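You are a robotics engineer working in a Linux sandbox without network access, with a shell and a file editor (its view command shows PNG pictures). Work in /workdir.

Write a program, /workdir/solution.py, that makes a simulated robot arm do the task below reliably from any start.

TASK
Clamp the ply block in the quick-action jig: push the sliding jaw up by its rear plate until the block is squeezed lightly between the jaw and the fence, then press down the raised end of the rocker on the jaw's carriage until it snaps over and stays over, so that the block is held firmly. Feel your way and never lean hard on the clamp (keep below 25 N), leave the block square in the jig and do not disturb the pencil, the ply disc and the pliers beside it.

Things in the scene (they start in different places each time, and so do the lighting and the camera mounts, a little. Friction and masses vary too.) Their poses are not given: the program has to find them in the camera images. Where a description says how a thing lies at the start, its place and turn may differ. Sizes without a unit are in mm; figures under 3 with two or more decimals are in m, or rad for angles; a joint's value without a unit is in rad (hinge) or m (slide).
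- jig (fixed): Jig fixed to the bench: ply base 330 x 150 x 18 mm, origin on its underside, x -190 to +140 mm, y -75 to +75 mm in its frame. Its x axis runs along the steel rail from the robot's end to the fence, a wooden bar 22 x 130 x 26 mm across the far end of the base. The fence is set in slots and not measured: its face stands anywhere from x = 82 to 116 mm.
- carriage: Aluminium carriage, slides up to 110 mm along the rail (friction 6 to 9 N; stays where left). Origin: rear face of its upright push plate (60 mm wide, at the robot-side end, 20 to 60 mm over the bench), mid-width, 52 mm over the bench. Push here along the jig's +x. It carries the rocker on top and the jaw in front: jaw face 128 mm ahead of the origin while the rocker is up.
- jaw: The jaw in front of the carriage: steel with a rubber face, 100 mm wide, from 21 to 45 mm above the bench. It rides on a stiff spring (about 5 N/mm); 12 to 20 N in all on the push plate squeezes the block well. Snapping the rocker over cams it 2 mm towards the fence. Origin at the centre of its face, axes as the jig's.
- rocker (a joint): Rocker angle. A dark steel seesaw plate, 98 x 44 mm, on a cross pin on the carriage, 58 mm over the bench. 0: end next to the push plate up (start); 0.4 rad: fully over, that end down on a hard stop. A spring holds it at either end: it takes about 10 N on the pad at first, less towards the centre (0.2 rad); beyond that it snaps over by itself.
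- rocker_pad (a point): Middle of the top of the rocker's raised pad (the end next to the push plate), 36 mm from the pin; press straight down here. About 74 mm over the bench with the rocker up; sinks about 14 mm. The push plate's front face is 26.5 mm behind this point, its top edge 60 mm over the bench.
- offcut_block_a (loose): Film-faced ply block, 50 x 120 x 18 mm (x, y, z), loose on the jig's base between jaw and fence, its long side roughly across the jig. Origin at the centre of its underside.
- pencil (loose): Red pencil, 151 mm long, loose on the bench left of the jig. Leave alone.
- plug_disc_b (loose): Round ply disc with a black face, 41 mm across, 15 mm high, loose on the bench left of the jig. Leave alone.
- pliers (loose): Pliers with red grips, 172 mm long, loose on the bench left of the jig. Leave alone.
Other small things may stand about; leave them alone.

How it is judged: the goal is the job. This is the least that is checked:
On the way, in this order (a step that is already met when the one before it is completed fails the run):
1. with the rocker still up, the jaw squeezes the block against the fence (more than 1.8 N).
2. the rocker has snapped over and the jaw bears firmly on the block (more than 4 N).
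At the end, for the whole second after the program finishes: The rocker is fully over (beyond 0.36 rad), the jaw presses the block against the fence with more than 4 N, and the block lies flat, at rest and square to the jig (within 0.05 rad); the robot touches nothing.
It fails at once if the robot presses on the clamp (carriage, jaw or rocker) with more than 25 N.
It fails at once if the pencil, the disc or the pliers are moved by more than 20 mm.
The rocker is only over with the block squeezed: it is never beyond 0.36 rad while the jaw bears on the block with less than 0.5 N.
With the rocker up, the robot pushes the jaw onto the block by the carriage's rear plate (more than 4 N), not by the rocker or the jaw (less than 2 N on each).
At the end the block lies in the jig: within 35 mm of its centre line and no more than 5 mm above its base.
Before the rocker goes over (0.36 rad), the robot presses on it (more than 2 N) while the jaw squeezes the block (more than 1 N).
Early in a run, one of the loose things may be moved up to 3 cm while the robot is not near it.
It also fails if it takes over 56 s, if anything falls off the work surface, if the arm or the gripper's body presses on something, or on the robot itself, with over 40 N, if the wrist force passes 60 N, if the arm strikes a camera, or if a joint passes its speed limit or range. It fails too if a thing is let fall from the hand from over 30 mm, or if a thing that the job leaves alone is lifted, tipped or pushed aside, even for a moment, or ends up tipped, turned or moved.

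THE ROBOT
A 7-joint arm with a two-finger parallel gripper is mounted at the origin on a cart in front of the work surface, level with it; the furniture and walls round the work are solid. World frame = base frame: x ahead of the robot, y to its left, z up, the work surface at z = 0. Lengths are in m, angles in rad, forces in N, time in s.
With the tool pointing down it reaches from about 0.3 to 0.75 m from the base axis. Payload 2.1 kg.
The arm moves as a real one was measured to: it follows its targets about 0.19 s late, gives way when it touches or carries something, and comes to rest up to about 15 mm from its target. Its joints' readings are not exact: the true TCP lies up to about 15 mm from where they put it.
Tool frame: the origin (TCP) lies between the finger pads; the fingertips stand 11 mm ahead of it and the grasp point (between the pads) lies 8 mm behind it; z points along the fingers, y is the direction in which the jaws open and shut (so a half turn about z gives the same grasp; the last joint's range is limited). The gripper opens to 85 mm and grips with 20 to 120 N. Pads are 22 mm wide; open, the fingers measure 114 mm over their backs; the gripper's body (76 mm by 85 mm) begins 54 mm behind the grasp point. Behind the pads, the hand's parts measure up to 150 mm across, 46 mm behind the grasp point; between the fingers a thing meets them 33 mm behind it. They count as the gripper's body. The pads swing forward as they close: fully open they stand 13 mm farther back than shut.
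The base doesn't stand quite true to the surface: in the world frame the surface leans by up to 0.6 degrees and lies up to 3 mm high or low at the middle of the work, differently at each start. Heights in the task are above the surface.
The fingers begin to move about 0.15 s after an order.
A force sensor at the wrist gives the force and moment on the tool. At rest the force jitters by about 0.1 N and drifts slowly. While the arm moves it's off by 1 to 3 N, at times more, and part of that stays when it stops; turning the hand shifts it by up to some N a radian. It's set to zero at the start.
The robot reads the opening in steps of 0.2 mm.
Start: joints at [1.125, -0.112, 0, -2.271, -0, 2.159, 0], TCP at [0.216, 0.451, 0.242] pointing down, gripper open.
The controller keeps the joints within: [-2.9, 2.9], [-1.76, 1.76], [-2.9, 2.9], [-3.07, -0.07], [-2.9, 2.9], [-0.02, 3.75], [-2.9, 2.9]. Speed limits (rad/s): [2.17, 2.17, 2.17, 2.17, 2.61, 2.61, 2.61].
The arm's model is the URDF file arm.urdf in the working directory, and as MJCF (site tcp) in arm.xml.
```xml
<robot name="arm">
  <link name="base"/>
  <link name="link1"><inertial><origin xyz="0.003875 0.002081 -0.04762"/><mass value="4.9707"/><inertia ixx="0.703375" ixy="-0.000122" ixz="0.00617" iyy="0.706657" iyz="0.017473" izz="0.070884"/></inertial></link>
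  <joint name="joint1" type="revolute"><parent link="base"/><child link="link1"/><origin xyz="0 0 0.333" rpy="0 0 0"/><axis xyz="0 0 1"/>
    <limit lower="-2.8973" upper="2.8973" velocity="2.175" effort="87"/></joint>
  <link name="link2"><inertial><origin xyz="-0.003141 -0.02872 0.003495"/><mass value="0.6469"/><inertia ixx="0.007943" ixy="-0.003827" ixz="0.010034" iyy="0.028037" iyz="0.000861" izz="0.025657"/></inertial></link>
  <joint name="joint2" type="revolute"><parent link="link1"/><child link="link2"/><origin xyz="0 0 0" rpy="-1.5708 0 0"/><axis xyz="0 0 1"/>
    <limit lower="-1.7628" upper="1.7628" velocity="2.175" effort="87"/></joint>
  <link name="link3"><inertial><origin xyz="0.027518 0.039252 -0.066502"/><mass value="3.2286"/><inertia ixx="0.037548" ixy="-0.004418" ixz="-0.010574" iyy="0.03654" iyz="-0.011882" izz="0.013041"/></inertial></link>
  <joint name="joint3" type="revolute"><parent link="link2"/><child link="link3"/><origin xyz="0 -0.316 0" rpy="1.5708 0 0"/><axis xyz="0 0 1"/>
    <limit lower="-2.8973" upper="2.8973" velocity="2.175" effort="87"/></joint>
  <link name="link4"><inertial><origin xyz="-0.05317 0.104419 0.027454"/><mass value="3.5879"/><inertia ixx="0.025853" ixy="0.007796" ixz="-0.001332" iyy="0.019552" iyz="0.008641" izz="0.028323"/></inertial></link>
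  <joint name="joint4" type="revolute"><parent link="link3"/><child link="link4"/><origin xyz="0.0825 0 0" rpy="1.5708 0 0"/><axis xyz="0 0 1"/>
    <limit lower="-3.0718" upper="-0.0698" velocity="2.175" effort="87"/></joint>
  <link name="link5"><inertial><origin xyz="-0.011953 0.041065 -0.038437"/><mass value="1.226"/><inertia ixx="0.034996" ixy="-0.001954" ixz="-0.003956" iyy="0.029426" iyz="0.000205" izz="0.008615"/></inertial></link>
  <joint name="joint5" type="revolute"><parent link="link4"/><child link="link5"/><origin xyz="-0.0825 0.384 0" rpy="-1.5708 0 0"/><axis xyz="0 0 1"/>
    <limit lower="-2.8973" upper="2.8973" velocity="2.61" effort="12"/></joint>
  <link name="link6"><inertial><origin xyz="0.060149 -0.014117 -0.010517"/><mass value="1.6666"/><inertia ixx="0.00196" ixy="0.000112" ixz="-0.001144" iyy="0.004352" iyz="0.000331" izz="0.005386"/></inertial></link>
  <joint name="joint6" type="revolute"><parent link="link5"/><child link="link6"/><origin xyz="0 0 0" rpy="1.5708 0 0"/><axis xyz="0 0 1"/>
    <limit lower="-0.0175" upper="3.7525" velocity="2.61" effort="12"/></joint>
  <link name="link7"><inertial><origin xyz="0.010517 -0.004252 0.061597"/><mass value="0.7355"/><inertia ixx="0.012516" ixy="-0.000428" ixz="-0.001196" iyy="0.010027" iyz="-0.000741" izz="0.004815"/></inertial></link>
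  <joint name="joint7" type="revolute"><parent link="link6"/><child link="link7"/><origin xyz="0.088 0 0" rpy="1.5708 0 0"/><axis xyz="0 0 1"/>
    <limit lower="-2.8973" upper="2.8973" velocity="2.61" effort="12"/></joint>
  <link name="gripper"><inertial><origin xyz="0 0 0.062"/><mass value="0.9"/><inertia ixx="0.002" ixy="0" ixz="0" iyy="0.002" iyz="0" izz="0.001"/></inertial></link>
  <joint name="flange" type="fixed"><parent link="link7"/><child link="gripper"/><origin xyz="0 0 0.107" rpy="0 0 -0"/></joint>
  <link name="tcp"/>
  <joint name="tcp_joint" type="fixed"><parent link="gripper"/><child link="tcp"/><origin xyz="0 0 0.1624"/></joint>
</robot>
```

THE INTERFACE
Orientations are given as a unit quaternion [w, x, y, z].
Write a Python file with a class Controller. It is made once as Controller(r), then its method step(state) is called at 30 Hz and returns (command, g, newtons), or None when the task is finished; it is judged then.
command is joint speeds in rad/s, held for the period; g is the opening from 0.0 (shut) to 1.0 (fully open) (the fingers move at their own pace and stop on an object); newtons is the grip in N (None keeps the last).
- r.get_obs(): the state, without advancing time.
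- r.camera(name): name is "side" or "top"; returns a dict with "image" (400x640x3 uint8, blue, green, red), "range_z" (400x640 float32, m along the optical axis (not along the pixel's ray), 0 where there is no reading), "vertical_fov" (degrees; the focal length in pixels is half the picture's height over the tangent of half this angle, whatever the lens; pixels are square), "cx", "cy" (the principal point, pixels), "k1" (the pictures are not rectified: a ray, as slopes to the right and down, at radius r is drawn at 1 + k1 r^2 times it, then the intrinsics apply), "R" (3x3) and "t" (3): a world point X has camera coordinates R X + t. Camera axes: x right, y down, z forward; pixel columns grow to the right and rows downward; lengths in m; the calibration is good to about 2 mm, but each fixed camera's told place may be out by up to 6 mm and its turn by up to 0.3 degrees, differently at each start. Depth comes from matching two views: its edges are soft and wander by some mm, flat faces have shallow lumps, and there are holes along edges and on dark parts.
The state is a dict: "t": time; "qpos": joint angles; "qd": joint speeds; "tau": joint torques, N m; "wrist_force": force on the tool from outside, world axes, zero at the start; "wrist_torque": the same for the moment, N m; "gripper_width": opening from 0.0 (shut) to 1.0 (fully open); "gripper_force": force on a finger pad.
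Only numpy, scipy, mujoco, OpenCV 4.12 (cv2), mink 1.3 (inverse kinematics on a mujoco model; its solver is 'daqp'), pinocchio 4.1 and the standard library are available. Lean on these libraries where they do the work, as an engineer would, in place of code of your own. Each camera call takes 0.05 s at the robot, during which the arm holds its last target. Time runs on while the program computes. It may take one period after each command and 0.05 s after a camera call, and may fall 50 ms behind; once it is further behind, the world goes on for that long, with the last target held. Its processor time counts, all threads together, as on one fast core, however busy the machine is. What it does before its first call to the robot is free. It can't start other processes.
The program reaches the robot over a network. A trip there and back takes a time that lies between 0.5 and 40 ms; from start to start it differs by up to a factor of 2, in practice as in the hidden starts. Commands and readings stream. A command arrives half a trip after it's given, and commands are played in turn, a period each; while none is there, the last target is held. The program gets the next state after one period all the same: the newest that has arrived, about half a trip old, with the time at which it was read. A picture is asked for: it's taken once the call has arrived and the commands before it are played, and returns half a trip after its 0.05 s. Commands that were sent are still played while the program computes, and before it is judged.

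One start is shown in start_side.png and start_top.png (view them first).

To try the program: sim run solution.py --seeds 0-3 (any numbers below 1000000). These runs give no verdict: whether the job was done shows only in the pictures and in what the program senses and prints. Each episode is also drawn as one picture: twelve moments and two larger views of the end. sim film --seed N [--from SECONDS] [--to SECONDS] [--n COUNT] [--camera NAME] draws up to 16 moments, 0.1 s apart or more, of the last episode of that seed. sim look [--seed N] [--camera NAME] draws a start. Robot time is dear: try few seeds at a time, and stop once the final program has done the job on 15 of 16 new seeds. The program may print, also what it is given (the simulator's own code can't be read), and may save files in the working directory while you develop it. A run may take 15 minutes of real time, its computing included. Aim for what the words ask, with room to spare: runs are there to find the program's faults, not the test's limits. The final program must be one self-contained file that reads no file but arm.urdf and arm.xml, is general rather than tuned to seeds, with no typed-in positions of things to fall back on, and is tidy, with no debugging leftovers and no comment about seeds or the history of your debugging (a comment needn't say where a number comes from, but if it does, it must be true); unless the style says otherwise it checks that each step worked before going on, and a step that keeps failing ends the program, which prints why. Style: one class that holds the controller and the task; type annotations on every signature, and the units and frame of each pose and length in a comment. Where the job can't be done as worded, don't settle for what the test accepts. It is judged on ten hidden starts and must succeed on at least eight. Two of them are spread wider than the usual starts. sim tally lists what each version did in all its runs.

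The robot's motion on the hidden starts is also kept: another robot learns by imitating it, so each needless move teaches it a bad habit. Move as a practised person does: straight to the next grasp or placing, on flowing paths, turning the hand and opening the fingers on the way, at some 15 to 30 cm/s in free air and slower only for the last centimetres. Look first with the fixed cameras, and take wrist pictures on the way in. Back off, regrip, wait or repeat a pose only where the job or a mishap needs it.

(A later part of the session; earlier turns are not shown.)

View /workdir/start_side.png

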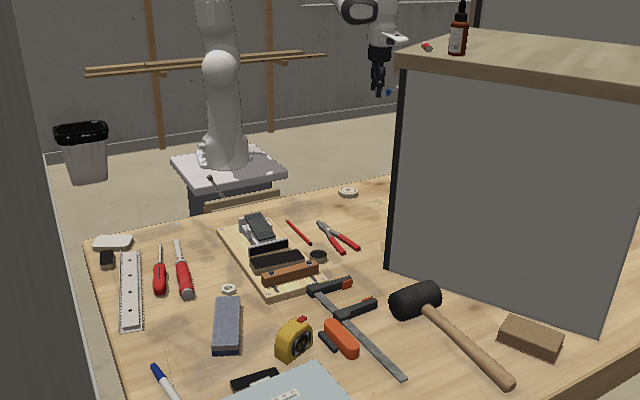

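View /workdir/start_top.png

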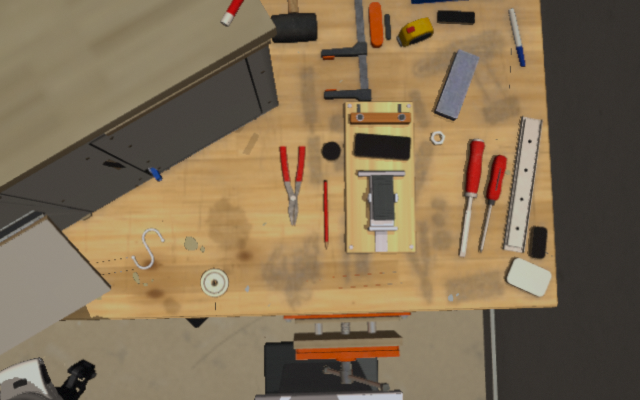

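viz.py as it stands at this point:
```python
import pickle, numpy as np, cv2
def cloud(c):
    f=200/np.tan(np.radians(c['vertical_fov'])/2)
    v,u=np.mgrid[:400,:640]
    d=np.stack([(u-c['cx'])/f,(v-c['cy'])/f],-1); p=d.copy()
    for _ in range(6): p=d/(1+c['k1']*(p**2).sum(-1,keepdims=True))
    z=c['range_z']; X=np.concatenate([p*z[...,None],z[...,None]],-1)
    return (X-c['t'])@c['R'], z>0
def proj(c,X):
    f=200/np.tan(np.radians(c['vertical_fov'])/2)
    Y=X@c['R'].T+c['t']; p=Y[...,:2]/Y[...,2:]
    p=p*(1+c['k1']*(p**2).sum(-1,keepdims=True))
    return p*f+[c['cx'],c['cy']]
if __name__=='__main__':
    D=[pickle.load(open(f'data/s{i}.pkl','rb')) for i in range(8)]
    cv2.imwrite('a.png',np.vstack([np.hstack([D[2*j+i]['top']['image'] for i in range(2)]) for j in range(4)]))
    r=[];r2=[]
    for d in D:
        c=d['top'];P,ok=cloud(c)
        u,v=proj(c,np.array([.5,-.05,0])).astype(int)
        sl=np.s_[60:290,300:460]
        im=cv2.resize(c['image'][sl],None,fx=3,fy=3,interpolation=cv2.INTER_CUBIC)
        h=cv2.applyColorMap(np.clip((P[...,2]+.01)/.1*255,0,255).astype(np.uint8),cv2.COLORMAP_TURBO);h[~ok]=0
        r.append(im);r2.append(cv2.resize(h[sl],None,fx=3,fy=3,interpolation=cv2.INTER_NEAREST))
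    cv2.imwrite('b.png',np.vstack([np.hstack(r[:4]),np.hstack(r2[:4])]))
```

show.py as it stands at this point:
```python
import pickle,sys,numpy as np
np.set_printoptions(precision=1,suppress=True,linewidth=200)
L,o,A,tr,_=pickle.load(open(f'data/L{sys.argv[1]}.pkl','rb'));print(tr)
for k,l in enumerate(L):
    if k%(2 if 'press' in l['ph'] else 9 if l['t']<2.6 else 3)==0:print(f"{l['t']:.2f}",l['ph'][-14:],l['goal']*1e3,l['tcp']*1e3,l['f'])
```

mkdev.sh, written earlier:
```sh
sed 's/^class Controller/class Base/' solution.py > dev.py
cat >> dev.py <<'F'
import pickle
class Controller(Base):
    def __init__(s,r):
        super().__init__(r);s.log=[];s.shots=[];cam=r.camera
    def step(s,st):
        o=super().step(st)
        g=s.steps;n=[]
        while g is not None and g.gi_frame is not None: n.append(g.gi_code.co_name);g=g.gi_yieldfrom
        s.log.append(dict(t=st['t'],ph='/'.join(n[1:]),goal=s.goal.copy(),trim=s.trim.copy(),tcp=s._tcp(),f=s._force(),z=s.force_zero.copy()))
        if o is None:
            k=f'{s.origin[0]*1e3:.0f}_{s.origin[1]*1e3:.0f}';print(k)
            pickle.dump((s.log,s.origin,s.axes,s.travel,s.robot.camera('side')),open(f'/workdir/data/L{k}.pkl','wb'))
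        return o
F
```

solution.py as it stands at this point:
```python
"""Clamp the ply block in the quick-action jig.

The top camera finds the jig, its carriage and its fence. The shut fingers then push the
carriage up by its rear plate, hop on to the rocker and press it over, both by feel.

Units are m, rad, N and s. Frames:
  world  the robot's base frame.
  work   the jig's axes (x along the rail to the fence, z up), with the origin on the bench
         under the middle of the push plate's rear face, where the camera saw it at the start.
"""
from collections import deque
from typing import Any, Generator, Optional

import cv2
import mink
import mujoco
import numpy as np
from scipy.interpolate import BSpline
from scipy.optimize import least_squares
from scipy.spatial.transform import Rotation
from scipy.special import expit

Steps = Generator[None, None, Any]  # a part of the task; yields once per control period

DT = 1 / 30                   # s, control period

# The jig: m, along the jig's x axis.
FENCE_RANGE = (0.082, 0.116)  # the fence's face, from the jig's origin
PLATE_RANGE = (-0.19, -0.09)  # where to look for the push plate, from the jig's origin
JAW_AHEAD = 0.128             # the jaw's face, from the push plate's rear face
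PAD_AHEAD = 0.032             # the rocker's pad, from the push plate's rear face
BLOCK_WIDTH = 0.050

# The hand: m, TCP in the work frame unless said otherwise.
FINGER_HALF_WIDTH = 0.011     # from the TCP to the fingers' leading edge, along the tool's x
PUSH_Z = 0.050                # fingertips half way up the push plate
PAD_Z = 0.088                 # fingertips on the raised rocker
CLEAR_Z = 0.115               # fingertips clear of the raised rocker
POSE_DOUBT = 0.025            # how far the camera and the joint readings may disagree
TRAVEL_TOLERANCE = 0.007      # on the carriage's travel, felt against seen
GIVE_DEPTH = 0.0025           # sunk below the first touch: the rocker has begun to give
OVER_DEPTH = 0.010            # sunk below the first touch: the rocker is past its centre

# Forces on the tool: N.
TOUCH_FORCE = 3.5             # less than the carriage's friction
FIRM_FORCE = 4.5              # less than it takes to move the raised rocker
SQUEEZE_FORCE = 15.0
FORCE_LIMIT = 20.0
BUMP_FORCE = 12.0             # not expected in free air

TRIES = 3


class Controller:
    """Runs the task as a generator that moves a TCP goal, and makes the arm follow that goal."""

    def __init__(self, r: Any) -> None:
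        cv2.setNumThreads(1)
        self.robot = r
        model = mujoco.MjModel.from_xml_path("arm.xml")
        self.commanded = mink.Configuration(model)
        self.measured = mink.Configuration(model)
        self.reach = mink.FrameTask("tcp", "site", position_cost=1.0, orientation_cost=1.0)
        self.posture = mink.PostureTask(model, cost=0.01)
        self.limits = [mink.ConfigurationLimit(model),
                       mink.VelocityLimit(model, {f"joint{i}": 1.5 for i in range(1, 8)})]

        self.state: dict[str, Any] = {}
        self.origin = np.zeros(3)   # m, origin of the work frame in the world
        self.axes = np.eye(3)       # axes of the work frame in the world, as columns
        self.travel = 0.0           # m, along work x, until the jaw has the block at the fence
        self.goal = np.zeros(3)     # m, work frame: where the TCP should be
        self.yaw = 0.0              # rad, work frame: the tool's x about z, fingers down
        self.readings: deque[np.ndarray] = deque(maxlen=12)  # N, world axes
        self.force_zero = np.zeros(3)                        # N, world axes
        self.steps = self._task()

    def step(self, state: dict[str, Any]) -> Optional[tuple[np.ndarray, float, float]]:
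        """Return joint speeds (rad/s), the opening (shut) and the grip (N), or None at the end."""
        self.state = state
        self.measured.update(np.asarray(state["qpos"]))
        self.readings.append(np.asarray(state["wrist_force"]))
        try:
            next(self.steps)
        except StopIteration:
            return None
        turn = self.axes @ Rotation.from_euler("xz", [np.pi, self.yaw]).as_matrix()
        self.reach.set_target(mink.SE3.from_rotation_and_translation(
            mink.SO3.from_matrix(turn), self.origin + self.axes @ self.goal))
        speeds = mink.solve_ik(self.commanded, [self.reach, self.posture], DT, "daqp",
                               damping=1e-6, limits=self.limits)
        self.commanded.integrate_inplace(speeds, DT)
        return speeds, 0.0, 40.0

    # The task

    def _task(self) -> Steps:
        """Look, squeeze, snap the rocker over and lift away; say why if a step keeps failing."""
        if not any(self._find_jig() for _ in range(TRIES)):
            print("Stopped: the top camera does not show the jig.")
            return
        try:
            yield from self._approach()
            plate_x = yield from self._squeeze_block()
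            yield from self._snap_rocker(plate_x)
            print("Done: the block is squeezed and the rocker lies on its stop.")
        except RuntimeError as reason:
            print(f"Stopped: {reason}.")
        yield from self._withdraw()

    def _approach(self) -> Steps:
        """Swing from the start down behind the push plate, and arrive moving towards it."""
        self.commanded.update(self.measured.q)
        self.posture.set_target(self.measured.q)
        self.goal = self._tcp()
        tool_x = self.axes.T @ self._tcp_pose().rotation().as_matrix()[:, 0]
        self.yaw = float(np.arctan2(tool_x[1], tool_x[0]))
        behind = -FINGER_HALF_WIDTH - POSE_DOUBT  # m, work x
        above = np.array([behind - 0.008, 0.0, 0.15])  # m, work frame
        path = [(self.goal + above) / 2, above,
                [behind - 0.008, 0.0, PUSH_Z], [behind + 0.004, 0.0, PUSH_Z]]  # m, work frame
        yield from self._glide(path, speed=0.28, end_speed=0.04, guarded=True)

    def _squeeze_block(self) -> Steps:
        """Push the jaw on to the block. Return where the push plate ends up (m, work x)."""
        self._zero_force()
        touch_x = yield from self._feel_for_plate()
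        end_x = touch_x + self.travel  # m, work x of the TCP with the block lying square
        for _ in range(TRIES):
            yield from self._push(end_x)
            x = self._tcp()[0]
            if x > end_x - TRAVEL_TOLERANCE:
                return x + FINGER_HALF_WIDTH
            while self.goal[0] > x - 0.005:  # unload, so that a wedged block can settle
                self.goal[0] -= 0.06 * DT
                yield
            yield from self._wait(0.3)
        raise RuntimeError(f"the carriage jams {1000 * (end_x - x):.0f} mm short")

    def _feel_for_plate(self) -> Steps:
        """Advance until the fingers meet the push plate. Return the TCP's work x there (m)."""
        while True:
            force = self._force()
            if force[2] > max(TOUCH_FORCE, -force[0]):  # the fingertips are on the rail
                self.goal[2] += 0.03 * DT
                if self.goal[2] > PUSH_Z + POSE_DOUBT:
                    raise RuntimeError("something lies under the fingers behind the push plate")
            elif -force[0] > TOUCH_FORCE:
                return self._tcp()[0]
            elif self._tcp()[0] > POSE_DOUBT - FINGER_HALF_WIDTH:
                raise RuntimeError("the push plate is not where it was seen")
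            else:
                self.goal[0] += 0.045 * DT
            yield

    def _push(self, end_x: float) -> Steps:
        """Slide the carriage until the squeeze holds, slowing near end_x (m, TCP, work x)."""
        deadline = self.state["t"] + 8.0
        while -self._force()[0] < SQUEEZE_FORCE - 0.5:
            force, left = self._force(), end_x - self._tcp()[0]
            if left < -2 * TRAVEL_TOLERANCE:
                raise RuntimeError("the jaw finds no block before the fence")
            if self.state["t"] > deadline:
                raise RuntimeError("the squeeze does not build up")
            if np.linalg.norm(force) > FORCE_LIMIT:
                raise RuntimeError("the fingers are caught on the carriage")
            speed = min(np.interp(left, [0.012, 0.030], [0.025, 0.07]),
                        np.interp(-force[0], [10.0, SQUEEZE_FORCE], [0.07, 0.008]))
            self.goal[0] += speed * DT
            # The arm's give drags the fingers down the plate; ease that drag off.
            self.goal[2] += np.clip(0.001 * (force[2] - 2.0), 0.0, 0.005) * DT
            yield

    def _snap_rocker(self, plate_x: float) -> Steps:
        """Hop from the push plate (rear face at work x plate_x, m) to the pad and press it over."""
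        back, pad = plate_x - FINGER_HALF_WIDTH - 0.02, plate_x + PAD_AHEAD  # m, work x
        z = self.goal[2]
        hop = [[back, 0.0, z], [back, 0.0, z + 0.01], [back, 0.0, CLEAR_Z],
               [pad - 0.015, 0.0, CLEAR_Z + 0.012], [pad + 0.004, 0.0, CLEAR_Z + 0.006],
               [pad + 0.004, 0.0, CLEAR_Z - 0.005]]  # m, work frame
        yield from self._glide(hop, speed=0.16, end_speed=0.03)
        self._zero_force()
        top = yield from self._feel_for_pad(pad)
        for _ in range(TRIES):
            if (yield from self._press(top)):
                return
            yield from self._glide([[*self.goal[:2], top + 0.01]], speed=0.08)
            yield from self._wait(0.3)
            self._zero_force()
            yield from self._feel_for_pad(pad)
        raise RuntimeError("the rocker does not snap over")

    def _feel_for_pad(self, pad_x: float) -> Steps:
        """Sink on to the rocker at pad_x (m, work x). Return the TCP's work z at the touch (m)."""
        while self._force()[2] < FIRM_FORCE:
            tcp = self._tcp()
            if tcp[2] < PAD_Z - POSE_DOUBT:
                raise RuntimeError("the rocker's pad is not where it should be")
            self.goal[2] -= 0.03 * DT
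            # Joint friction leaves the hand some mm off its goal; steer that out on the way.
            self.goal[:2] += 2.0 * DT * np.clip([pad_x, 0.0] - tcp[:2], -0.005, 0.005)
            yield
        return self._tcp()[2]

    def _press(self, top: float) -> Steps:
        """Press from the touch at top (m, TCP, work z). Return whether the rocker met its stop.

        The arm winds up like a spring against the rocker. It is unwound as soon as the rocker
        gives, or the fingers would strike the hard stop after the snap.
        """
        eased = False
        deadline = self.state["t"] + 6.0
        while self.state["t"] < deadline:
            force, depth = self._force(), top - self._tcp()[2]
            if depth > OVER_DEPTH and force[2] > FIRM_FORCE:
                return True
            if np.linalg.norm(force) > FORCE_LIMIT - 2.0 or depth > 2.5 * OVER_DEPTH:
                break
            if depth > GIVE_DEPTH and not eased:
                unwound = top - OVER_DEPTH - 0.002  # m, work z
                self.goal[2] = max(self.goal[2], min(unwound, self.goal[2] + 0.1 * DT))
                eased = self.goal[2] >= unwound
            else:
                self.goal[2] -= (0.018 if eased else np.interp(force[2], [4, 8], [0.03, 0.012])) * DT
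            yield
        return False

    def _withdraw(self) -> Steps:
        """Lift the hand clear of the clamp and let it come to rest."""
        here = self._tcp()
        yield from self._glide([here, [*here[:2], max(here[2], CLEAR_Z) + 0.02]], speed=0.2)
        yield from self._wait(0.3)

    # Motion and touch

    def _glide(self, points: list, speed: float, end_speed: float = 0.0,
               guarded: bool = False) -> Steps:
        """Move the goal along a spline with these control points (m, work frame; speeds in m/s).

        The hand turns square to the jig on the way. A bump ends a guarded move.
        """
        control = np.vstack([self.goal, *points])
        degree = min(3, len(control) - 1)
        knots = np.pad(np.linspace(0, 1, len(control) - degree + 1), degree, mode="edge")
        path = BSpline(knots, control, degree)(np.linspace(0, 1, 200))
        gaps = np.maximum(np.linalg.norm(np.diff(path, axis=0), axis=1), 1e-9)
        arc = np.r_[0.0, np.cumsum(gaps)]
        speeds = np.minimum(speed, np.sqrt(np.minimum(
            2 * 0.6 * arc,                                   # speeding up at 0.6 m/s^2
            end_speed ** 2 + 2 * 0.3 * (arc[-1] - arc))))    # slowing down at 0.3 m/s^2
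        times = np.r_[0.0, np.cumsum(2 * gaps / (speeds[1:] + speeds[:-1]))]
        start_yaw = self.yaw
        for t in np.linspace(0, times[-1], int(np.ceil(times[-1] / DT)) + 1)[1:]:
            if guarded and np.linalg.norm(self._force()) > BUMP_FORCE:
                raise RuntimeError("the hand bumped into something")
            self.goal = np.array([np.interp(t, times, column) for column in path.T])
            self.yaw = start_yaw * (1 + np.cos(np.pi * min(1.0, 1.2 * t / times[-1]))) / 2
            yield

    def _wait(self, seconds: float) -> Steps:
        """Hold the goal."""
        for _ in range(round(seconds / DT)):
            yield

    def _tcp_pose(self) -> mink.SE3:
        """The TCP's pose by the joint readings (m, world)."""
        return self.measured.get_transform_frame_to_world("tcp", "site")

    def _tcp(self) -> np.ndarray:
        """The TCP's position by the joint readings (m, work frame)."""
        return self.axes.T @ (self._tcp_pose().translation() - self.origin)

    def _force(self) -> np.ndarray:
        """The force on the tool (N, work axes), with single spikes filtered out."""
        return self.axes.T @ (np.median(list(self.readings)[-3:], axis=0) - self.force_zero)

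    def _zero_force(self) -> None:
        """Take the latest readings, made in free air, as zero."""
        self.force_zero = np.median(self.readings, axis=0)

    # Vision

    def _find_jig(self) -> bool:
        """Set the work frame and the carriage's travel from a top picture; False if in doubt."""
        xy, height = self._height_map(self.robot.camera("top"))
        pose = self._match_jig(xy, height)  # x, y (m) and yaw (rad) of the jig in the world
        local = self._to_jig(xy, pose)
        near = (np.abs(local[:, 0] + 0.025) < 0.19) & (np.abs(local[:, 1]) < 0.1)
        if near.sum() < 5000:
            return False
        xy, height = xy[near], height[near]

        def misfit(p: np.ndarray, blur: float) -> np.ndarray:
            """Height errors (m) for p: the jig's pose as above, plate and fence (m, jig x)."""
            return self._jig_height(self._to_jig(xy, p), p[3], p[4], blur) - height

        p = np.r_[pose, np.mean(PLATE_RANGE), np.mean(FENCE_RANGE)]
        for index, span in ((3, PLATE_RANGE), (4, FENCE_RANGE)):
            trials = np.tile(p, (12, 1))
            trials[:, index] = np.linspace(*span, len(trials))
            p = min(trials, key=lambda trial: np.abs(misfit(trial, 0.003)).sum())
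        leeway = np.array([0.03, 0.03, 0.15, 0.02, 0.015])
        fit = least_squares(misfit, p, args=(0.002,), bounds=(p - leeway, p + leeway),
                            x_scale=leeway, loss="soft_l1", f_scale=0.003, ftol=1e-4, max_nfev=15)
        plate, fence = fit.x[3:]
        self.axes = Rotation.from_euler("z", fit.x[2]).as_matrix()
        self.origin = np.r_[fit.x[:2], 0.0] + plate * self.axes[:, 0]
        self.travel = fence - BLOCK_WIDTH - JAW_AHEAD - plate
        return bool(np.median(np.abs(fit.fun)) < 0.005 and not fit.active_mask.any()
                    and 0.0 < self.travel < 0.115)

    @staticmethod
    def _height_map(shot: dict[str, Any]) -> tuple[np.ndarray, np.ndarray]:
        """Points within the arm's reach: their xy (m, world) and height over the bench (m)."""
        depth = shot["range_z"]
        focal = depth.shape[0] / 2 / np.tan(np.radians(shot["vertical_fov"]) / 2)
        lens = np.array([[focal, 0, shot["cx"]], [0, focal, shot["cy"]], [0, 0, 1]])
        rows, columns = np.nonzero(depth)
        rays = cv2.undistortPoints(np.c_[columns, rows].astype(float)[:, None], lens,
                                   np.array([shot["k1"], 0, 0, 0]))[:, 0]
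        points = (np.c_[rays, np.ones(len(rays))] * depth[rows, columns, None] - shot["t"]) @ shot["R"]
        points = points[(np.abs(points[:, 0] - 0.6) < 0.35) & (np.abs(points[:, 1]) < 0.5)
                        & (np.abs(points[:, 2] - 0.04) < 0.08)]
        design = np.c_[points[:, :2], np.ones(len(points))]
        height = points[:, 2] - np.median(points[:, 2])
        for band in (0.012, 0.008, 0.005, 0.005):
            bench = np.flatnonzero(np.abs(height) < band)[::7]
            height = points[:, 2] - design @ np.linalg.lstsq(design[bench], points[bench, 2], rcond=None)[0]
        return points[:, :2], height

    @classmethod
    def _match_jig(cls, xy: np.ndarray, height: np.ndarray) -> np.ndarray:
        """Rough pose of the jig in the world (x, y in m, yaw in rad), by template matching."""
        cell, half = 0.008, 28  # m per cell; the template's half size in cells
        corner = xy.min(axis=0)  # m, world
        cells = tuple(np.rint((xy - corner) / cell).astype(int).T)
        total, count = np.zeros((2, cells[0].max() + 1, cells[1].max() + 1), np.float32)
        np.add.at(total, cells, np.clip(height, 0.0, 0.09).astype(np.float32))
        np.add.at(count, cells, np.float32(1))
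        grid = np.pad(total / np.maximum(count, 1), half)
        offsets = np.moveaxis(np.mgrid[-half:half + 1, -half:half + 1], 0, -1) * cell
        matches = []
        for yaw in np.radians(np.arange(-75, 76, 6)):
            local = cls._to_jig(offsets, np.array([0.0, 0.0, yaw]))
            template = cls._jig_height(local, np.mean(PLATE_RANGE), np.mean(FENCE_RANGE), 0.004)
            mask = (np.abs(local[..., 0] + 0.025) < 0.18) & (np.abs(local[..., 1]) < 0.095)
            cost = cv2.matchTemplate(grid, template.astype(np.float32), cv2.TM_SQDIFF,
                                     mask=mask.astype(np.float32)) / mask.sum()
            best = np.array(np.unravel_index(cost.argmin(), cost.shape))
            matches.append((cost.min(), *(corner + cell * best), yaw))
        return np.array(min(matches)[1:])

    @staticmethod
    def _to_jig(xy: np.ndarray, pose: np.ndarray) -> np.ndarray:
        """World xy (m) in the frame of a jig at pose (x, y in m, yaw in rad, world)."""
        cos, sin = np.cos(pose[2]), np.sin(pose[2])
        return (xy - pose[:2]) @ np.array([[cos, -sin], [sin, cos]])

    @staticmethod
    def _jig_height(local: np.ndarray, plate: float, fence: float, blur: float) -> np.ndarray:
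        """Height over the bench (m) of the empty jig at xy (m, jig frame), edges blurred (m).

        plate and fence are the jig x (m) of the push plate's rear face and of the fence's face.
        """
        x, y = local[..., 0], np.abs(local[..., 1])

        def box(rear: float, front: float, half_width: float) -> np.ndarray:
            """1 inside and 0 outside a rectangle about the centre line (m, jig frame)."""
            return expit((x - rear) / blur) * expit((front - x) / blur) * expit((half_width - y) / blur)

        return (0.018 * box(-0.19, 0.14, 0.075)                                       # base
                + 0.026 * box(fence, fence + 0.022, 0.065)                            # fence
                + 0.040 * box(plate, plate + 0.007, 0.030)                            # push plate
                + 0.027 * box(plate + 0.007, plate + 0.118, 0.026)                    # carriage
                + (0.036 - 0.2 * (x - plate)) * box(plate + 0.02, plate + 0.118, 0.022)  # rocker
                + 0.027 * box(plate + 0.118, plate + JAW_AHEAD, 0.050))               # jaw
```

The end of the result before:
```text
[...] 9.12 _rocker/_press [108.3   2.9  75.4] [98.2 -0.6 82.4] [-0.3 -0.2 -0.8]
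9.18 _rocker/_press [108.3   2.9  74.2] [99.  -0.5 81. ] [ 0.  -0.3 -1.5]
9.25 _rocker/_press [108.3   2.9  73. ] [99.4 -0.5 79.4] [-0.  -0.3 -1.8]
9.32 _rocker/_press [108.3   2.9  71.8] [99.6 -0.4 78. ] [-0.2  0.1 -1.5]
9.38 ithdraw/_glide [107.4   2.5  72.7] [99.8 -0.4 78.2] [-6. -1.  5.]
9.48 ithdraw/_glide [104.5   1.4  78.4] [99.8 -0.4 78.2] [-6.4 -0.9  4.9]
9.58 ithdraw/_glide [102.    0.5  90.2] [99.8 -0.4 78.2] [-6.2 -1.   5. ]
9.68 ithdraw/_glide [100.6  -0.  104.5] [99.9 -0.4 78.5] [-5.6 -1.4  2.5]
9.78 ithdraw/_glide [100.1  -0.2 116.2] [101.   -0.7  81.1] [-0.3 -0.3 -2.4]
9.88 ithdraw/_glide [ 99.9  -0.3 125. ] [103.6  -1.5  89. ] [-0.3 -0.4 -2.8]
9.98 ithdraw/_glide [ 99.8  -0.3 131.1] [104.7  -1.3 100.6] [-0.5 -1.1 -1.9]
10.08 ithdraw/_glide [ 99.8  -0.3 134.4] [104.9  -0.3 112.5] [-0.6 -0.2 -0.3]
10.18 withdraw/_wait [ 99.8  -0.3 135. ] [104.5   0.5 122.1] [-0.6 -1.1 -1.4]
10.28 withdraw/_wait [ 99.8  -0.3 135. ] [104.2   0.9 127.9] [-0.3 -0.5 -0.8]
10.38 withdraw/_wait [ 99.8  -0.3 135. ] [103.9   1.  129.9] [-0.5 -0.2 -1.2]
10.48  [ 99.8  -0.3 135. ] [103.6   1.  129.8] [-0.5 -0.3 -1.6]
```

```bash
cd /workdir; python3 - <<'E'
s=open('solution.py').read()
a='''                raise RuntimeError("the fingers are caught on the carriage")\n'''
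assert a in s
s=s.replace(a,"                return\n")
open('solution.py','w').write(s)
E
cat > summ.py <<'E'
import pickle,glob,os,numpy as np,cv2
from viz import proj
np.set_printoptions(precision=1,suppress=True,linewidth=200);ims=[]
for fn in sorted(glob.glob('data/L*'),key=os.path.getmtime):
    L,o,A,tr,sd=pickle.load(open(fn,'rb'));g=lambda k,key:np.array([l[key] for l in L if l['ph'].endswith(k)])
    try:
        P=g('/_push','tcp')*1e3;R=g('_press','tcp')*1e3;H=g('rocker/_glide','tcp')*1e3;fp=g('for_pad','f');fq=g('for_plate','f')
        print(fn[6:-4].ljust(9),'yaw %5.2f'%np.arctan2(A[1,0],A[0,0]),'touch',P[0],'travel err %.1f'%(P[-1,0]-P[0,0]-tr*1e3),'padx %.1f'%(R[0,0]-P[-1,0]-11),'top %.1f depth %.1f'%(R[0,2],R[0,2]-R[-1,2]),
        'clear %.0f'%(H[H[:,0]>P[-1,0]+17][:,2].min()-R[0,2]),'Fmax %.1f'%max(np.linalg.norm(l['f']) for l in L),'sq %.1f'%-g('rocker/_glide','f')[:,0].min(),'pressmax %.1f'%g('_press','f')[:,2].max(),'stop %.1f'%np.linalg.norm(g('withdraw/_glide','f'),axis=1).max(),'freez',np.array([fp[:-3,2].min(),fp[:-3,2].max()]),'freex %.1f'%-fq[:-5,0].min(),'fly %.1f'%np.linalg.norm(g('approach/_glide','f'),axis=1).max())
    except Exception as e: print(fn,e)
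    u,v=proj(sd,o+A[:,0]*(tr+.11)+[0,0,.04]).astype(int);im=cv2.resize(sd['image'][v-45:v+35,u-60:u+60],None,fx=4,fy=4,interpolation=cv2.INTER_CUBIC)
    cv2.putText(im,fn[6:-4],(5,20),0,.7,(255,255,255),2);ims.append(im)
while len(ims)%4:ims.append(ims[0]*0)
cv2.imwrite('a.png',np.vstack([np.hstack(ims[i:i+4]) for i in range(0,len(ims),4)]))
E
sh mkdev.sh; sim run dev.py --seeds 10-15 | grep -v drawn; python3 summ.py
```

View /workdir/a.png

```text
seed 10: ran (12.26 s, 0.21 s of it while the program computed)
  peaks (forces smoothed over 0.04 s; joint_speed as a share of its limit): {'wrist_N': 16.96, 'joint_speed': 0.32}
  printed:
    Done: the block is squeezed and the rocker lies on its stop.
    478_-134
seed 11: ran (12.08 s, 0.14 s of it while the program computed)
  peaks (forces smoothed over 0.04 s; joint_speed as a share of its limit): {'wrist_N': 16.52, 'joint_speed': 0.3}
  printed:
    Done: the block is squeezed and the rocker lies on its stop.
    487_-92
seed 12: ran (11.75 s, 0.19 s of it while the program computed)
  peaks (forces smoothed over 0.04 s; joint_speed as a share of its limit): {'wrist_N': 16.96, 'joint_speed': 0.27}
  printed:
    Done: the block is squeezed and the rocker lies on its stop.
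    462_-41
seed 13: ran (12.1 s, 0.13 s of it while the program computed)
  peaks (forces smoothed over 0.04 s; joint_speed as a share of its limit): {'wrist_N': 17.27, 'joint_speed': 0.39}
  printed:
    Done: the block is squeezed and the rocker lies on its stop.
    457_-187
seed 14: ran (12.07 s, 0.1 s of it while the program computed)
  peaks (forces smoothed over 0.04 s; joint_speed as a share of its limit): {'wrist_N': 17.24, 'joint_speed': 0.3}
  printed:
    Done: the block is squeezed and the rocker lies on its stop.
    434_-60
seed 15: ran (12.12 s, 0.18 s of it while the program computed)
  peaks (forces smoothed over 0.04 s; joint_speed as a share of its limit): {'wrist_N': 16.81, 'joint_speed': 0.25}
  printed:
    Done: the block is squeezed and the rocker lies on its stop.
    476_16
6 run
524_-89   yaw -0.31 touch [-8.5 -2.4 51.9] travel err -0.1 padx 30.6 top 92.2 depth 14.3 clear 34 Fmax 17.0 sq 15.5 pressmax 8.5 stop 8.2 freez [-1.9  0. ] freex 0.7 fly 2.5
475_-143  yaw  0.08 touch [-5.4  0.8 51.9] travel err -0.6 padx 31.1 top 90.0 depth 13.6 clear 36 Fmax 17.2 sq 15.8 pressmax 9.8 stop 12.5 freez [-1.6  0.3] freex 0.3 fly 3.0
462_-41   yaw -0.27 touch [-5.9 -1.3 51.5] travel err 5.8 padx 31.0 top 94.2 depth 14.0 clear 31 Fmax 17.1 sq 15.6 pressmax 9.8 stop 11.7 freez [-0.9  0.4] freex 0.6 fly 3.1
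487_-92   yaw -0.38 touch [ 0.7 -2.2 51.8] travel err 1.7 padx 30.8 top 91.0 depth 14.0 clear 35 Fmax 16.6 sq 15.3 pressmax 9.3 stop 9.8 freez [-1.5  0.1] freex 1.6 fly 3.2
478_-134  yaw -0.28 touch [-3.8 -1.2 51.9] travel err -1.4 padx 30.9 top 94.4 depth 14.5 clear 31 Fmax 17.0 sq 15.9 pressmax 10.2 stop 9.0 freez [-0.6  0.8] freex 0.3 fly 2.0
457_-187  yaw  0.37 touch [-9.6  2.5 52.2] travel err 1.0 padx 31.1 top 92.4 depth 13.7 clear 30 Fmax 16.7 sq 15.5 pressmax 9.1 stop 7.2 freez [-1.2  0.5] freex 0.2 fly 2.5
434_-60   yaw  0.29 touch [-4.5  1.8 51.7] travel err 2.4 padx 31.4 top 92.3 depth 13.6 clear 33 Fmax 17.2 sq 15.6 pressmax 10.2 stop 10.6 freez [-1.5  0.5] freex 0.8 fly 2.7
476_16    yaw -0.21 touch [-3.1 -2.3 51.7] travel err 4.6 padx 31.0 top 90.2 depth 13.9 clear 35 Fmax 16.8 sq 15.6 pressmax 9.9 stop 9.3 freez [-1.3  0. ] freex 0.3 fly 2.7
```

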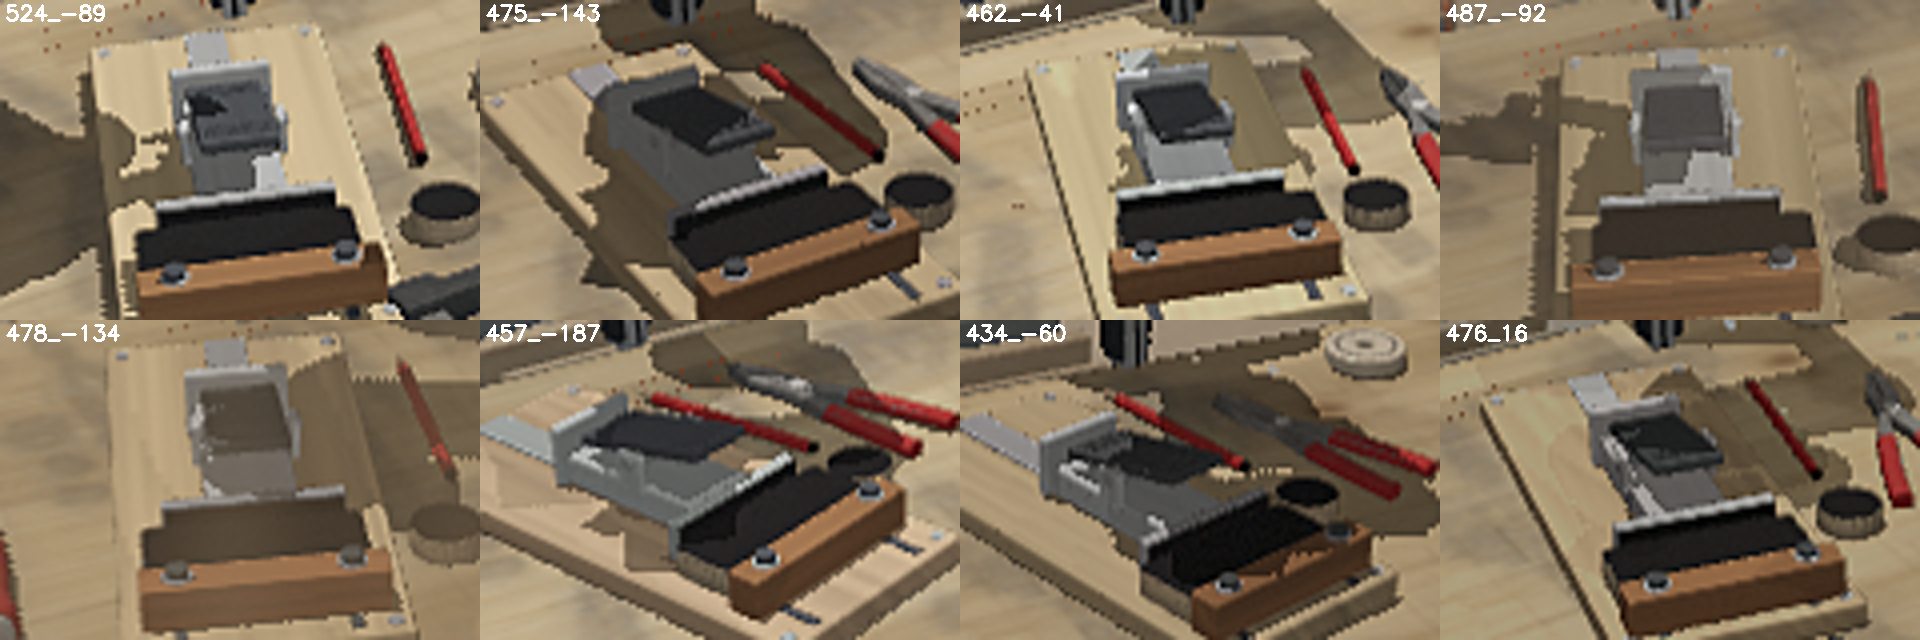

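```bash
cd /workdir; sed 's/^PUSH_Z = 0.050/PUSH_Z = 0.029/' dev.py > fault.py; cat >> fault.py <<'E'
Dev=Controller
class Controller(Dev):
    n=0;m=0
    def _press(s,top):
        s.n+=1
        if s.n==1:
            yield;return False
        return (yield from super()._press(top))
    def _push(s,e):
        s.m+=1
        for _ in super()._push(e):
            if s.m==1 and s._tcp()[0]>e-.03:return
            yield
E
rm data/L*; sim run fault.py --seeds 3 | grep -v drawn; python3 show.py 475_-143 | awk '$1>2.8 && ($1<5 || NR%3==0)'; sed -n 1,260p solution.py; awk 'length>100{print FILENAME": "FNR}' solution.py
```

```text
seed 3: ran (11.52 s, 0.19 s of it while the program computed)
  peaks (forces smoothed over 0.04 s; joint_speed as a share of its limit): {'wrist_N': 19.98, 'joint_speed': 0.37}
  printed:
    Stopped: the carriage jams 61 mm short.
    475_-143
1 run
2.85 pproach/_glide [-48.   17.1  78.2] [-68.4  59.9 122. ] [ 0.2 -1.3 -0.1]
2.95 pproach/_glide [-44.9   9.   63.3] [-63.4  43.7 107.9] [-0.7 -1.6 -1. ]
3.05 pproach/_glide [-42.2   4.   50.3] [-58.4  30.8  93.2] [-0.2 -1.1 -0.6]
3.15 pproach/_glide [-39.4   1.3  39.6] [-54.   20.3  78.5] [-1.6 -0.3 -0.5]
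3.25 pproach/_glide [-36.2   0.2  32. ] [-50.4  13.   64.1] [-0.2 -1.5 -1. ]
3.35 pproach/_glide [-32.   0.  29.] [-47.6   8.3  50.8] [ 0.7 -1.1 -0.7]
3.45 feel_for_plate [-27.5   0.   29. ] [-45.    5.6  40. ] [-0.5  0.9 -0.4]
3.55 feel_for_plate [-23.   0.  29.] [-41.7   4.   33.2] [-0.   1.1 -0.1]
3.65 feel_for_plate [-18.5   0.   29. ] [-37.6   3.2  30.3] [-0.6  0.7 -0.3]
3.75 ze_block/_push [-16.2   0.   31.1] [-37.7   3.   30.7] [-7.6  2.7  5.9]
3.85 ze_block/_push [-9.2  0.  31.6] [-37.7   3.   30.7] [-9.1  1.8  8.7]
3.95 ze_block/_push [-2.2  0.  31.9] [-37.5   3.   30.8] [-9.2  1.5  4.6]
4.05 ze_block/_push [ 2.7  0.  32.4] [-37.3   2.8  30.8] [-12.3   1.    7.4]
4.15 _squeeze_block [-0.7  0.  32.6] [-37.1   2.6  30.9] [-16.1   0.8   9.3]
4.25 _squeeze_block [-6.7  0.  32.6] [-37.1   2.4  30.9] [-17.    1.2  10. ]
4.35 _squeeze_block [-12.7   0.   32.6] [-37.2   2.4  30.9] [-15.8   1.6   9.1]
4.45 _squeeze_block [-18.7   0.   32.6] [-37.3   2.4  30.9] [-15.2   1.4   9.4]
4.55 _squeeze_block [-24.7   0.   32.6] [-37.4   2.5  30.8] [-13.4   1.4  10.5]
4.65 _squeeze_block [-30.7   0.   32.6] [-37.6   2.5  30.8] [-10.4   1.4   9.9]
4.75 _squeeze_block [-36.7   0.   32.6] [-37.8   2.4  30.8] [-6.9  3.2  7.5]
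4.85 _squeeze_block [-42.7   0.   32.6] [-38.    2.6  30.8] [-4.7  3.4  6.3]
4.95 ze_block/_wait [-42.7   0.   32.6] [-38.3   2.7  30.7] [-1.4  3.3  3.2]
5.25 ze_block/_push [-35.7   0.   32.6] [-41.7  -1.2  29.1] [ 0.2  0.7 -0.2]
5.55 ze_block/_push [-14.7   0.   32.6] [-37.8  -1.   30.8] [-2.6  0.6  0.7]
5.85 ze_block/_push [ 3.9  0.  33.3] [-37.3  -1.4  30.9] [-13.1  -0.8   7.4]
6.15 _squeeze_block [-14.1   0.   33.3] [-37.2  -1.8  31. ] [-15.5   0.3   8.6]
6.45 _squeeze_block [-32.1   0.   33.3] [-37.7  -1.7  30.8] [-9.1  0.5  8.2]
6.75 ze_block/_wait [-44.1   0.   33.3] [-38.4  -1.4  30.7] [-0.6  1.8  2.5]
7.05 ze_block/_push [-37.1   0.   33.3] [-42.7  -1.7  28.5] [0.3 0.6 0.4]
7.35 ze_block/_push [-16.1   0.   33.3] [-38.   -1.5  30.6] [-0.6  0.3 -0.1]
7.65 ze_block/_push [ 3.   0.  33.7] [-37.6  -1.8  30.6] [-12.9  -1.2   6.1]
7.95 _squeeze_block [-12.3   0.   33.9] [-37.5  -2.2  30.7] [-15.7  -0.4   8.2]
8.25 _squeeze_block [-30.3   0.   33.9] [-37.9  -2.2  30.6] [-10.4  -0.4   8.5]
8.55 ze_block/_wait [-44.3   0.   33.9] [-38.6  -1.9  30.5] [-1.   1.1  2.3]
8.85 ithdraw/_glide [-43.9  -0.4  34.5] [-42.6  -1.8  28.9] [ 0.2  0.9 -0. ]
9.15 ithdraw/_glide [-42.7  -1.5  71.4] [-41.   -4.   32.8] [ 0.6  0.8 -0.8]
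9.45 ithdraw/_glide [-42.4  -1.7 115.8] [-36.7  -9.7  71.9] [-0.7  0.4  0.4]
9.75 ithdraw/_glide [-42.4  -1.7 134.2] [-37.1  -6.2 115.9] [0.4 0.3 1.1]
10.05 withdraw/_wait [-42.4  -1.7 135. ] [-39.   -4.9 131.1] [0.4 1.2 0.2]
"""Clamp the ply block in the quick-action jig.

The top camera finds the jig, its carriage and its fence. The shut fingers then push the
carriage up by its rear plate, hop on to the rocker and press it over, both by feel.

Units are m, rad, N and s. Frames:
  world  the robot's base frame.
  work   the jig's axes (x along the rail to the fence, z up), with the origin on the bench
         under the middle of the push plate's rear face, where the camera saw it at the start.
"""
from collections import deque
from typing import Any, Generator, Optional

import cv2
import mink
import mujoco
import numpy as np
from scipy.interpolate import BSpline
from scipy.optimize import least_squares
from scipy.spatial.transform import Rotation
from scipy.special import expit

Steps = Generator[None, None, Any]  # a part of the task; yields once per control period

DT = 1 / 30                   # s, control period

# The jig: m, along the jig's x axis.
FENCE_RANGE = (0.082, 0.116)  # the fence's face, from the jig's origin
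PLATE_RANGE = (-0.19, -0.09)  # where to look for the push plate, from the jig's origin
JAW_AHEAD = 0.128             # the jaw's face, from the push plate's rear face
PAD_AHEAD = 0.032             # the rocker's pad, from the push plate's rear face
BLOCK_WIDTH = 0.050

# The hand: m, TCP in the work frame unless said otherwise.
FINGER_HALF_WIDTH = 0.011     # from the TCP to the fingers' leading edge, along the tool's x
PUSH_Z = 0.050                # fingertips half way up the push plate
PAD_Z = 0.088                 # fingertips on the raised rocker
CLEAR_Z = 0.115               # fingertips clear of the raised rocker
POSE_DOUBT = 0.025            # how far the camera and the joint readings may disagree
TRAVEL_TOLERANCE = 0.007      # on the carriage's travel, felt against seen
GIVE_DEPTH = 0.0025           # sunk below the first touch: the rocker has begun to give
OVER_DEPTH = 0.010            # sunk below the first touch: the rocker is past its centre

# Forces on the tool: N.
TOUCH_FORCE = 3.5             # less than the carriage's friction
FIRM_FORCE = 4.5              # less than it takes to move the raised rocker
SQUEEZE_FORCE = 15.0
FORCE_LIMIT = 20.0
BUMP_FORCE = 12.0             # not expected in free air

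TRIES = 3


class Controller:
    """Runs the task as a generator that moves a TCP goal, and makes the arm follow that goal."""

    def __init__(self, r: Any) -> None:
        cv2.setNumThreads(1)
        self.robot = r
        model = mujoco.MjModel.from_xml_path("arm.xml")
        self.commanded = mink.Configuration(model)
        self.measured = mink.Configuration(model)
        self.reach = mink.FrameTask("tcp", "site", position_cost=1.0, orientation_cost=1.0)
        self.posture = mink.PostureTask(model, cost=0.01)
        self.limits = [mink.ConfigurationLimit(model),
                       mink.VelocityLimit(model, {f"joint{i}": 1.5 for i in range(1, 8)})]

        self.state: dict[str, Any] = {}
        self.origin = np.zeros(3)   # m, origin of the work frame in the world
        self.axes = np.eye(3)       # axes of the work frame in the world, as columns
        self.travel = 0.0           # m, along work x, until the jaw has the block at the fence
        self.goal = np.zeros(3)     # m, work frame: where the TCP should be
        self.yaw = 0.0              # rad, work frame: the tool's x about z, fingers down
        self.readings: deque[np.ndarray] = deque(maxlen=12)  # N, world axes
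        self.force_zero = np.zeros(3)                        # N, world axes
        self.steps = self._task()

    def step(self, state: dict[str, Any]) -> Optional[tuple[np.ndarray, float, float]]:
        """Return joint speeds (rad/s), the opening (shut) and the grip (N), or None at the end."""
        self.state = state
        self.measured.update(np.asarray(state["qpos"]))
        self.readings.append(np.asarray(state["wrist_force"]))
        try:
            next(self.steps)
        except StopIteration:
            return None
        turn = self.axes @ Rotation.from_euler("xz", [np.pi, self.yaw]).as_matrix()
        self.reach.set_target(mink.SE3.from_rotation_and_translation(
            mink.SO3.from_matrix(turn), self.origin + self.axes @ self.goal))
        speeds = mink.solve_ik(self.commanded, [self.reach, self.posture], DT, "daqp",
                               damping=1e-6, limits=self.limits)
        self.commanded.integrate_inplace(speeds, DT)
        return speeds, 0.0, 40.0

    # The task

    def _task(self) -> Steps:
        """Look, squeeze, snap the rocker over and lift away; say why if a step keeps failing."""
        if not any(self._find_jig() for _ in range(TRIES)):
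            print("Stopped: the top camera does not show the jig.")
            return
        try:
            yield from self._approach()
            plate_x = yield from self._squeeze_block()
            yield from self._snap_rocker(plate_x)
            print("Done: the block is squeezed and the rocker lies on its stop.")
        except RuntimeError as reason:
            print(f"Stopped: {reason}.")
        yield from self._withdraw()

    def _approach(self) -> Steps:
        """Swing from the start down behind the push plate, and arrive moving towards it."""
        self.commanded.update(self.measured.q)
        self.posture.set_target(self.measured.q)
        self.goal = self._tcp()
        tool_x = self.axes.T @ self._tcp_pose().rotation().as_matrix()[:, 0]
        self.yaw = float(np.arctan2(tool_x[1], tool_x[0]))
        behind = -FINGER_HALF_WIDTH - POSE_DOUBT  # m, work x
        above = np.array([behind - 0.008, 0.0, 0.15])  # m, work frame
        path = [(self.goal + above) / 2, above,
                [behind - 0.008, 0.0, PUSH_Z], [behind + 0.004, 0.0, PUSH_Z]]  # m, work frame
        yield from self._glide(path, speed=0.28, end_speed=0.04, guarded=True)

    def _squeeze_block(self) -> Steps:
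        """Push the jaw on to the block. Return where the push plate ends up (m, work x)."""
        self._zero_force()
        touch_x = yield from self._feel_for_plate()
        end_x = touch_x + self.travel  # m, work x of the TCP with the block lying square
        for _ in range(TRIES):
            yield from self._push(end_x)
            x = self._tcp()[0]
            if x > end_x - TRAVEL_TOLERANCE:
                return x + FINGER_HALF_WIDTH
            while self.goal[0] > x - 0.005:  # unload, so that a wedged block can settle
                self.goal[0] -= 0.06 * DT
                yield
            yield from self._wait(0.3)
        raise RuntimeError(f"the carriage jams {1000 * (end_x - x):.0f} mm short")

    def _feel_for_plate(self) -> Steps:
        """Advance until the fingers meet the push plate. Return the TCP's work x there (m)."""
        while True:
            force = self._force()
            if force[2] > max(TOUCH_FORCE, -force[0]):  # the fingertips are on the rail
                self.goal[2] += 0.03 * DT
                if self.goal[2] > PUSH_Z + POSE_DOUBT:
                    raise RuntimeError("something lies under the fingers behind the push plate")
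            elif -force[0] > TOUCH_FORCE:
                return self._tcp()[0]
            elif self._tcp()[0] > POSE_DOUBT - FINGER_HALF_WIDTH:
                raise RuntimeError("the push plate is not where it was seen")
            else:
                self.goal[0] += 0.045 * DT
            yield

    def _push(self, end_x: float) -> Steps:
        """Slide the carriage until the squeeze holds, slowing near end_x (m, TCP, work x)."""
        deadline = self.state["t"] + 8.0
        while -self._force()[0] < SQUEEZE_FORCE - 0.5:
            force, left = self._force(), end_x - self._tcp()[0]
            if left < -2 * TRAVEL_TOLERANCE:
                raise RuntimeError("the jaw finds no block before the fence")
            if self.state["t"] > deadline:
                raise RuntimeError("the squeeze does not build up")
            if np.linalg.norm(force) > FORCE_LIMIT:
                return
            speed = min(np.interp(left, [0.012, 0.030], [0.025, 0.07]),
                        np.interp(-force[0], [10.0, SQUEEZE_FORCE], [0.07, 0.008]))
            self.goal[0] += speed * DT
            # The arm's give drags the fingers down the plate; ease that drag off.
            self.goal[2] += np.clip(0.001 * (force[2] - 2.0), 0.0, 0.005) * DT
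            yield

    def _snap_rocker(self, plate_x: float) -> Steps:
        """Hop from the push plate (rear face at work x plate_x, m) to the pad and press it over."""
        back, pad = plate_x - FINGER_HALF_WIDTH - 0.02, plate_x + PAD_AHEAD  # m, work x
        z = self.goal[2]
        hop = [[back, 0.0, z], [back, 0.0, z + 0.01], [back, 0.0, CLEAR_Z],
               [pad - 0.015, 0.0, CLEAR_Z + 0.012], [pad + 0.004, 0.0, CLEAR_Z + 0.006],
               [pad + 0.004, 0.0, CLEAR_Z - 0.005]]  # m, work frame
        yield from self._glide(hop, speed=0.16, end_speed=0.03)
        self._zero_force()
        top = yield from self._feel_for_pad(pad)
        for _ in range(TRIES):
            if (yield from self._press(top)):
                return
            yield from self._glide([[*self.goal[:2], top + 0.01]], speed=0.08)
            yield from self._wait(0.3)
            self._zero_force()
            yield from self._feel_for_pad(pad)
        raise RuntimeError("the rocker does not snap over")

    def _feel_for_pad(self, pad_x: float) -> Steps:
        """Sink on to the rocker at pad_x (m, work x). Return the TCP's work z at the touch (m)."""
        while self._force()[2] < FIRM_FORCE:
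            tcp = self._tcp()
            if tcp[2] < PAD_Z - POSE_DOUBT:
                raise RuntimeError("the rocker's pad is not where it should be")
            self.goal[2] -= 0.03 * DT
            # Joint friction leaves the hand some mm off its goal; steer that out on the way.
            self.goal[:2] += 2.0 * DT * np.clip([pad_x, 0.0] - tcp[:2], -0.005, 0.005)
            yield
        return self._tcp()[2]

    def _press(self, top: float) -> Steps:
        """Press from the touch at top (m, TCP, work z). Return whether the rocker met its stop.

        The arm winds up like a spring against the rocker. It is unwound as soon as the rocker
        gives, or the fingers would strike the hard stop after the snap.
        """
        eased = False
        deadline = self.state["t"] + 6.0
        while self.state["t"] < deadline:
            force, depth = self._force(), top - self._tcp()[2]
            if depth > OVER_DEPTH and force[2] > FIRM_FORCE:
                return True
            if np.linalg.norm(force) > FORCE_LIMIT - 2.0 or depth > 2.5 * OVER_DEPTH:
                break
            if depth > GIVE_DEPTH and not eased:
                unwound = top - OVER_DEPTH - 0.002  # m, work z
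                self.goal[2] = max(self.goal[2], min(unwound, self.goal[2] + 0.1 * DT))
                eased = self.goal[2] >= unwound
            else:
                self.goal[2] -= (0.018 if eased else np.interp(force[2], [4, 8], [0.03, 0.012])) * DT
            yield
        return False

    def _withdraw(self) -> Steps:
        """Lift the hand clear of the clamp and let it come to rest."""
        here = self._tcp()
        yield from self._glide([here, [*here[:2], max(here[2], CLEAR_Z) + 0.02]], speed=0.2)
        yield from self._wait(0.3)

    # Motion and touch

    def _glide(self, points: list, speed: float, end_speed: float = 0.0,
               guarded: bool = False) -> Steps:
        """Move the goal along a spline with these control points (m, work frame; speeds in m/s).

        The hand turns square to the jig on the way. A bump ends a guarded move.
        """
        control = np.vstack([self.goal, *points])
        degree = min(3, len(control) - 1)
        knots = np.pad(np.linspace(0, 1, len(control) - degree + 1), degree, mode="edge")
        path = BSpline(knots, control, degree)(np.linspace(0, 1, 200))
        gaps = np.maximum(np.linalg.norm(np.diff(path, axis=0), axis=1), 1e-9)
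        arc = np.r_[0.0, np.cumsum(gaps)]
        speeds = np.minimum(speed, np.sqrt(np.minimum(
            2 * 0.6 * arc,                                   # speeding up at 0.6 m/s^2
            end_speed ** 2 + 2 * 0.3 * (arc[-1] - arc))))    # slowing down at 0.3 m/s^2
        times = np.r_[0.0, np.cumsum(2 * gaps / (speeds[1:] + speeds[:-1]))]
        start_yaw = self.yaw
        for t in np.linspace(0, times[-1], int(np.ceil(times[-1] / DT)) + 1)[1:]:
            if guarded and np.linalg.norm(self._force()) > BUMP_FORCE:
                raise RuntimeError("the hand bumped into something")
            self.goal = np.array([np.interp(t, times, column) for column in path.T])
            self.yaw = start_yaw * (1 + np.cos(np.pi * min(1.0, 1.2 * t / times[-1]))) / 2
            yield

    def _wait(self, seconds: float) -> Steps:
solution.py: 224
solution.py: 321
solution.py: 328
solution.py: 369
```

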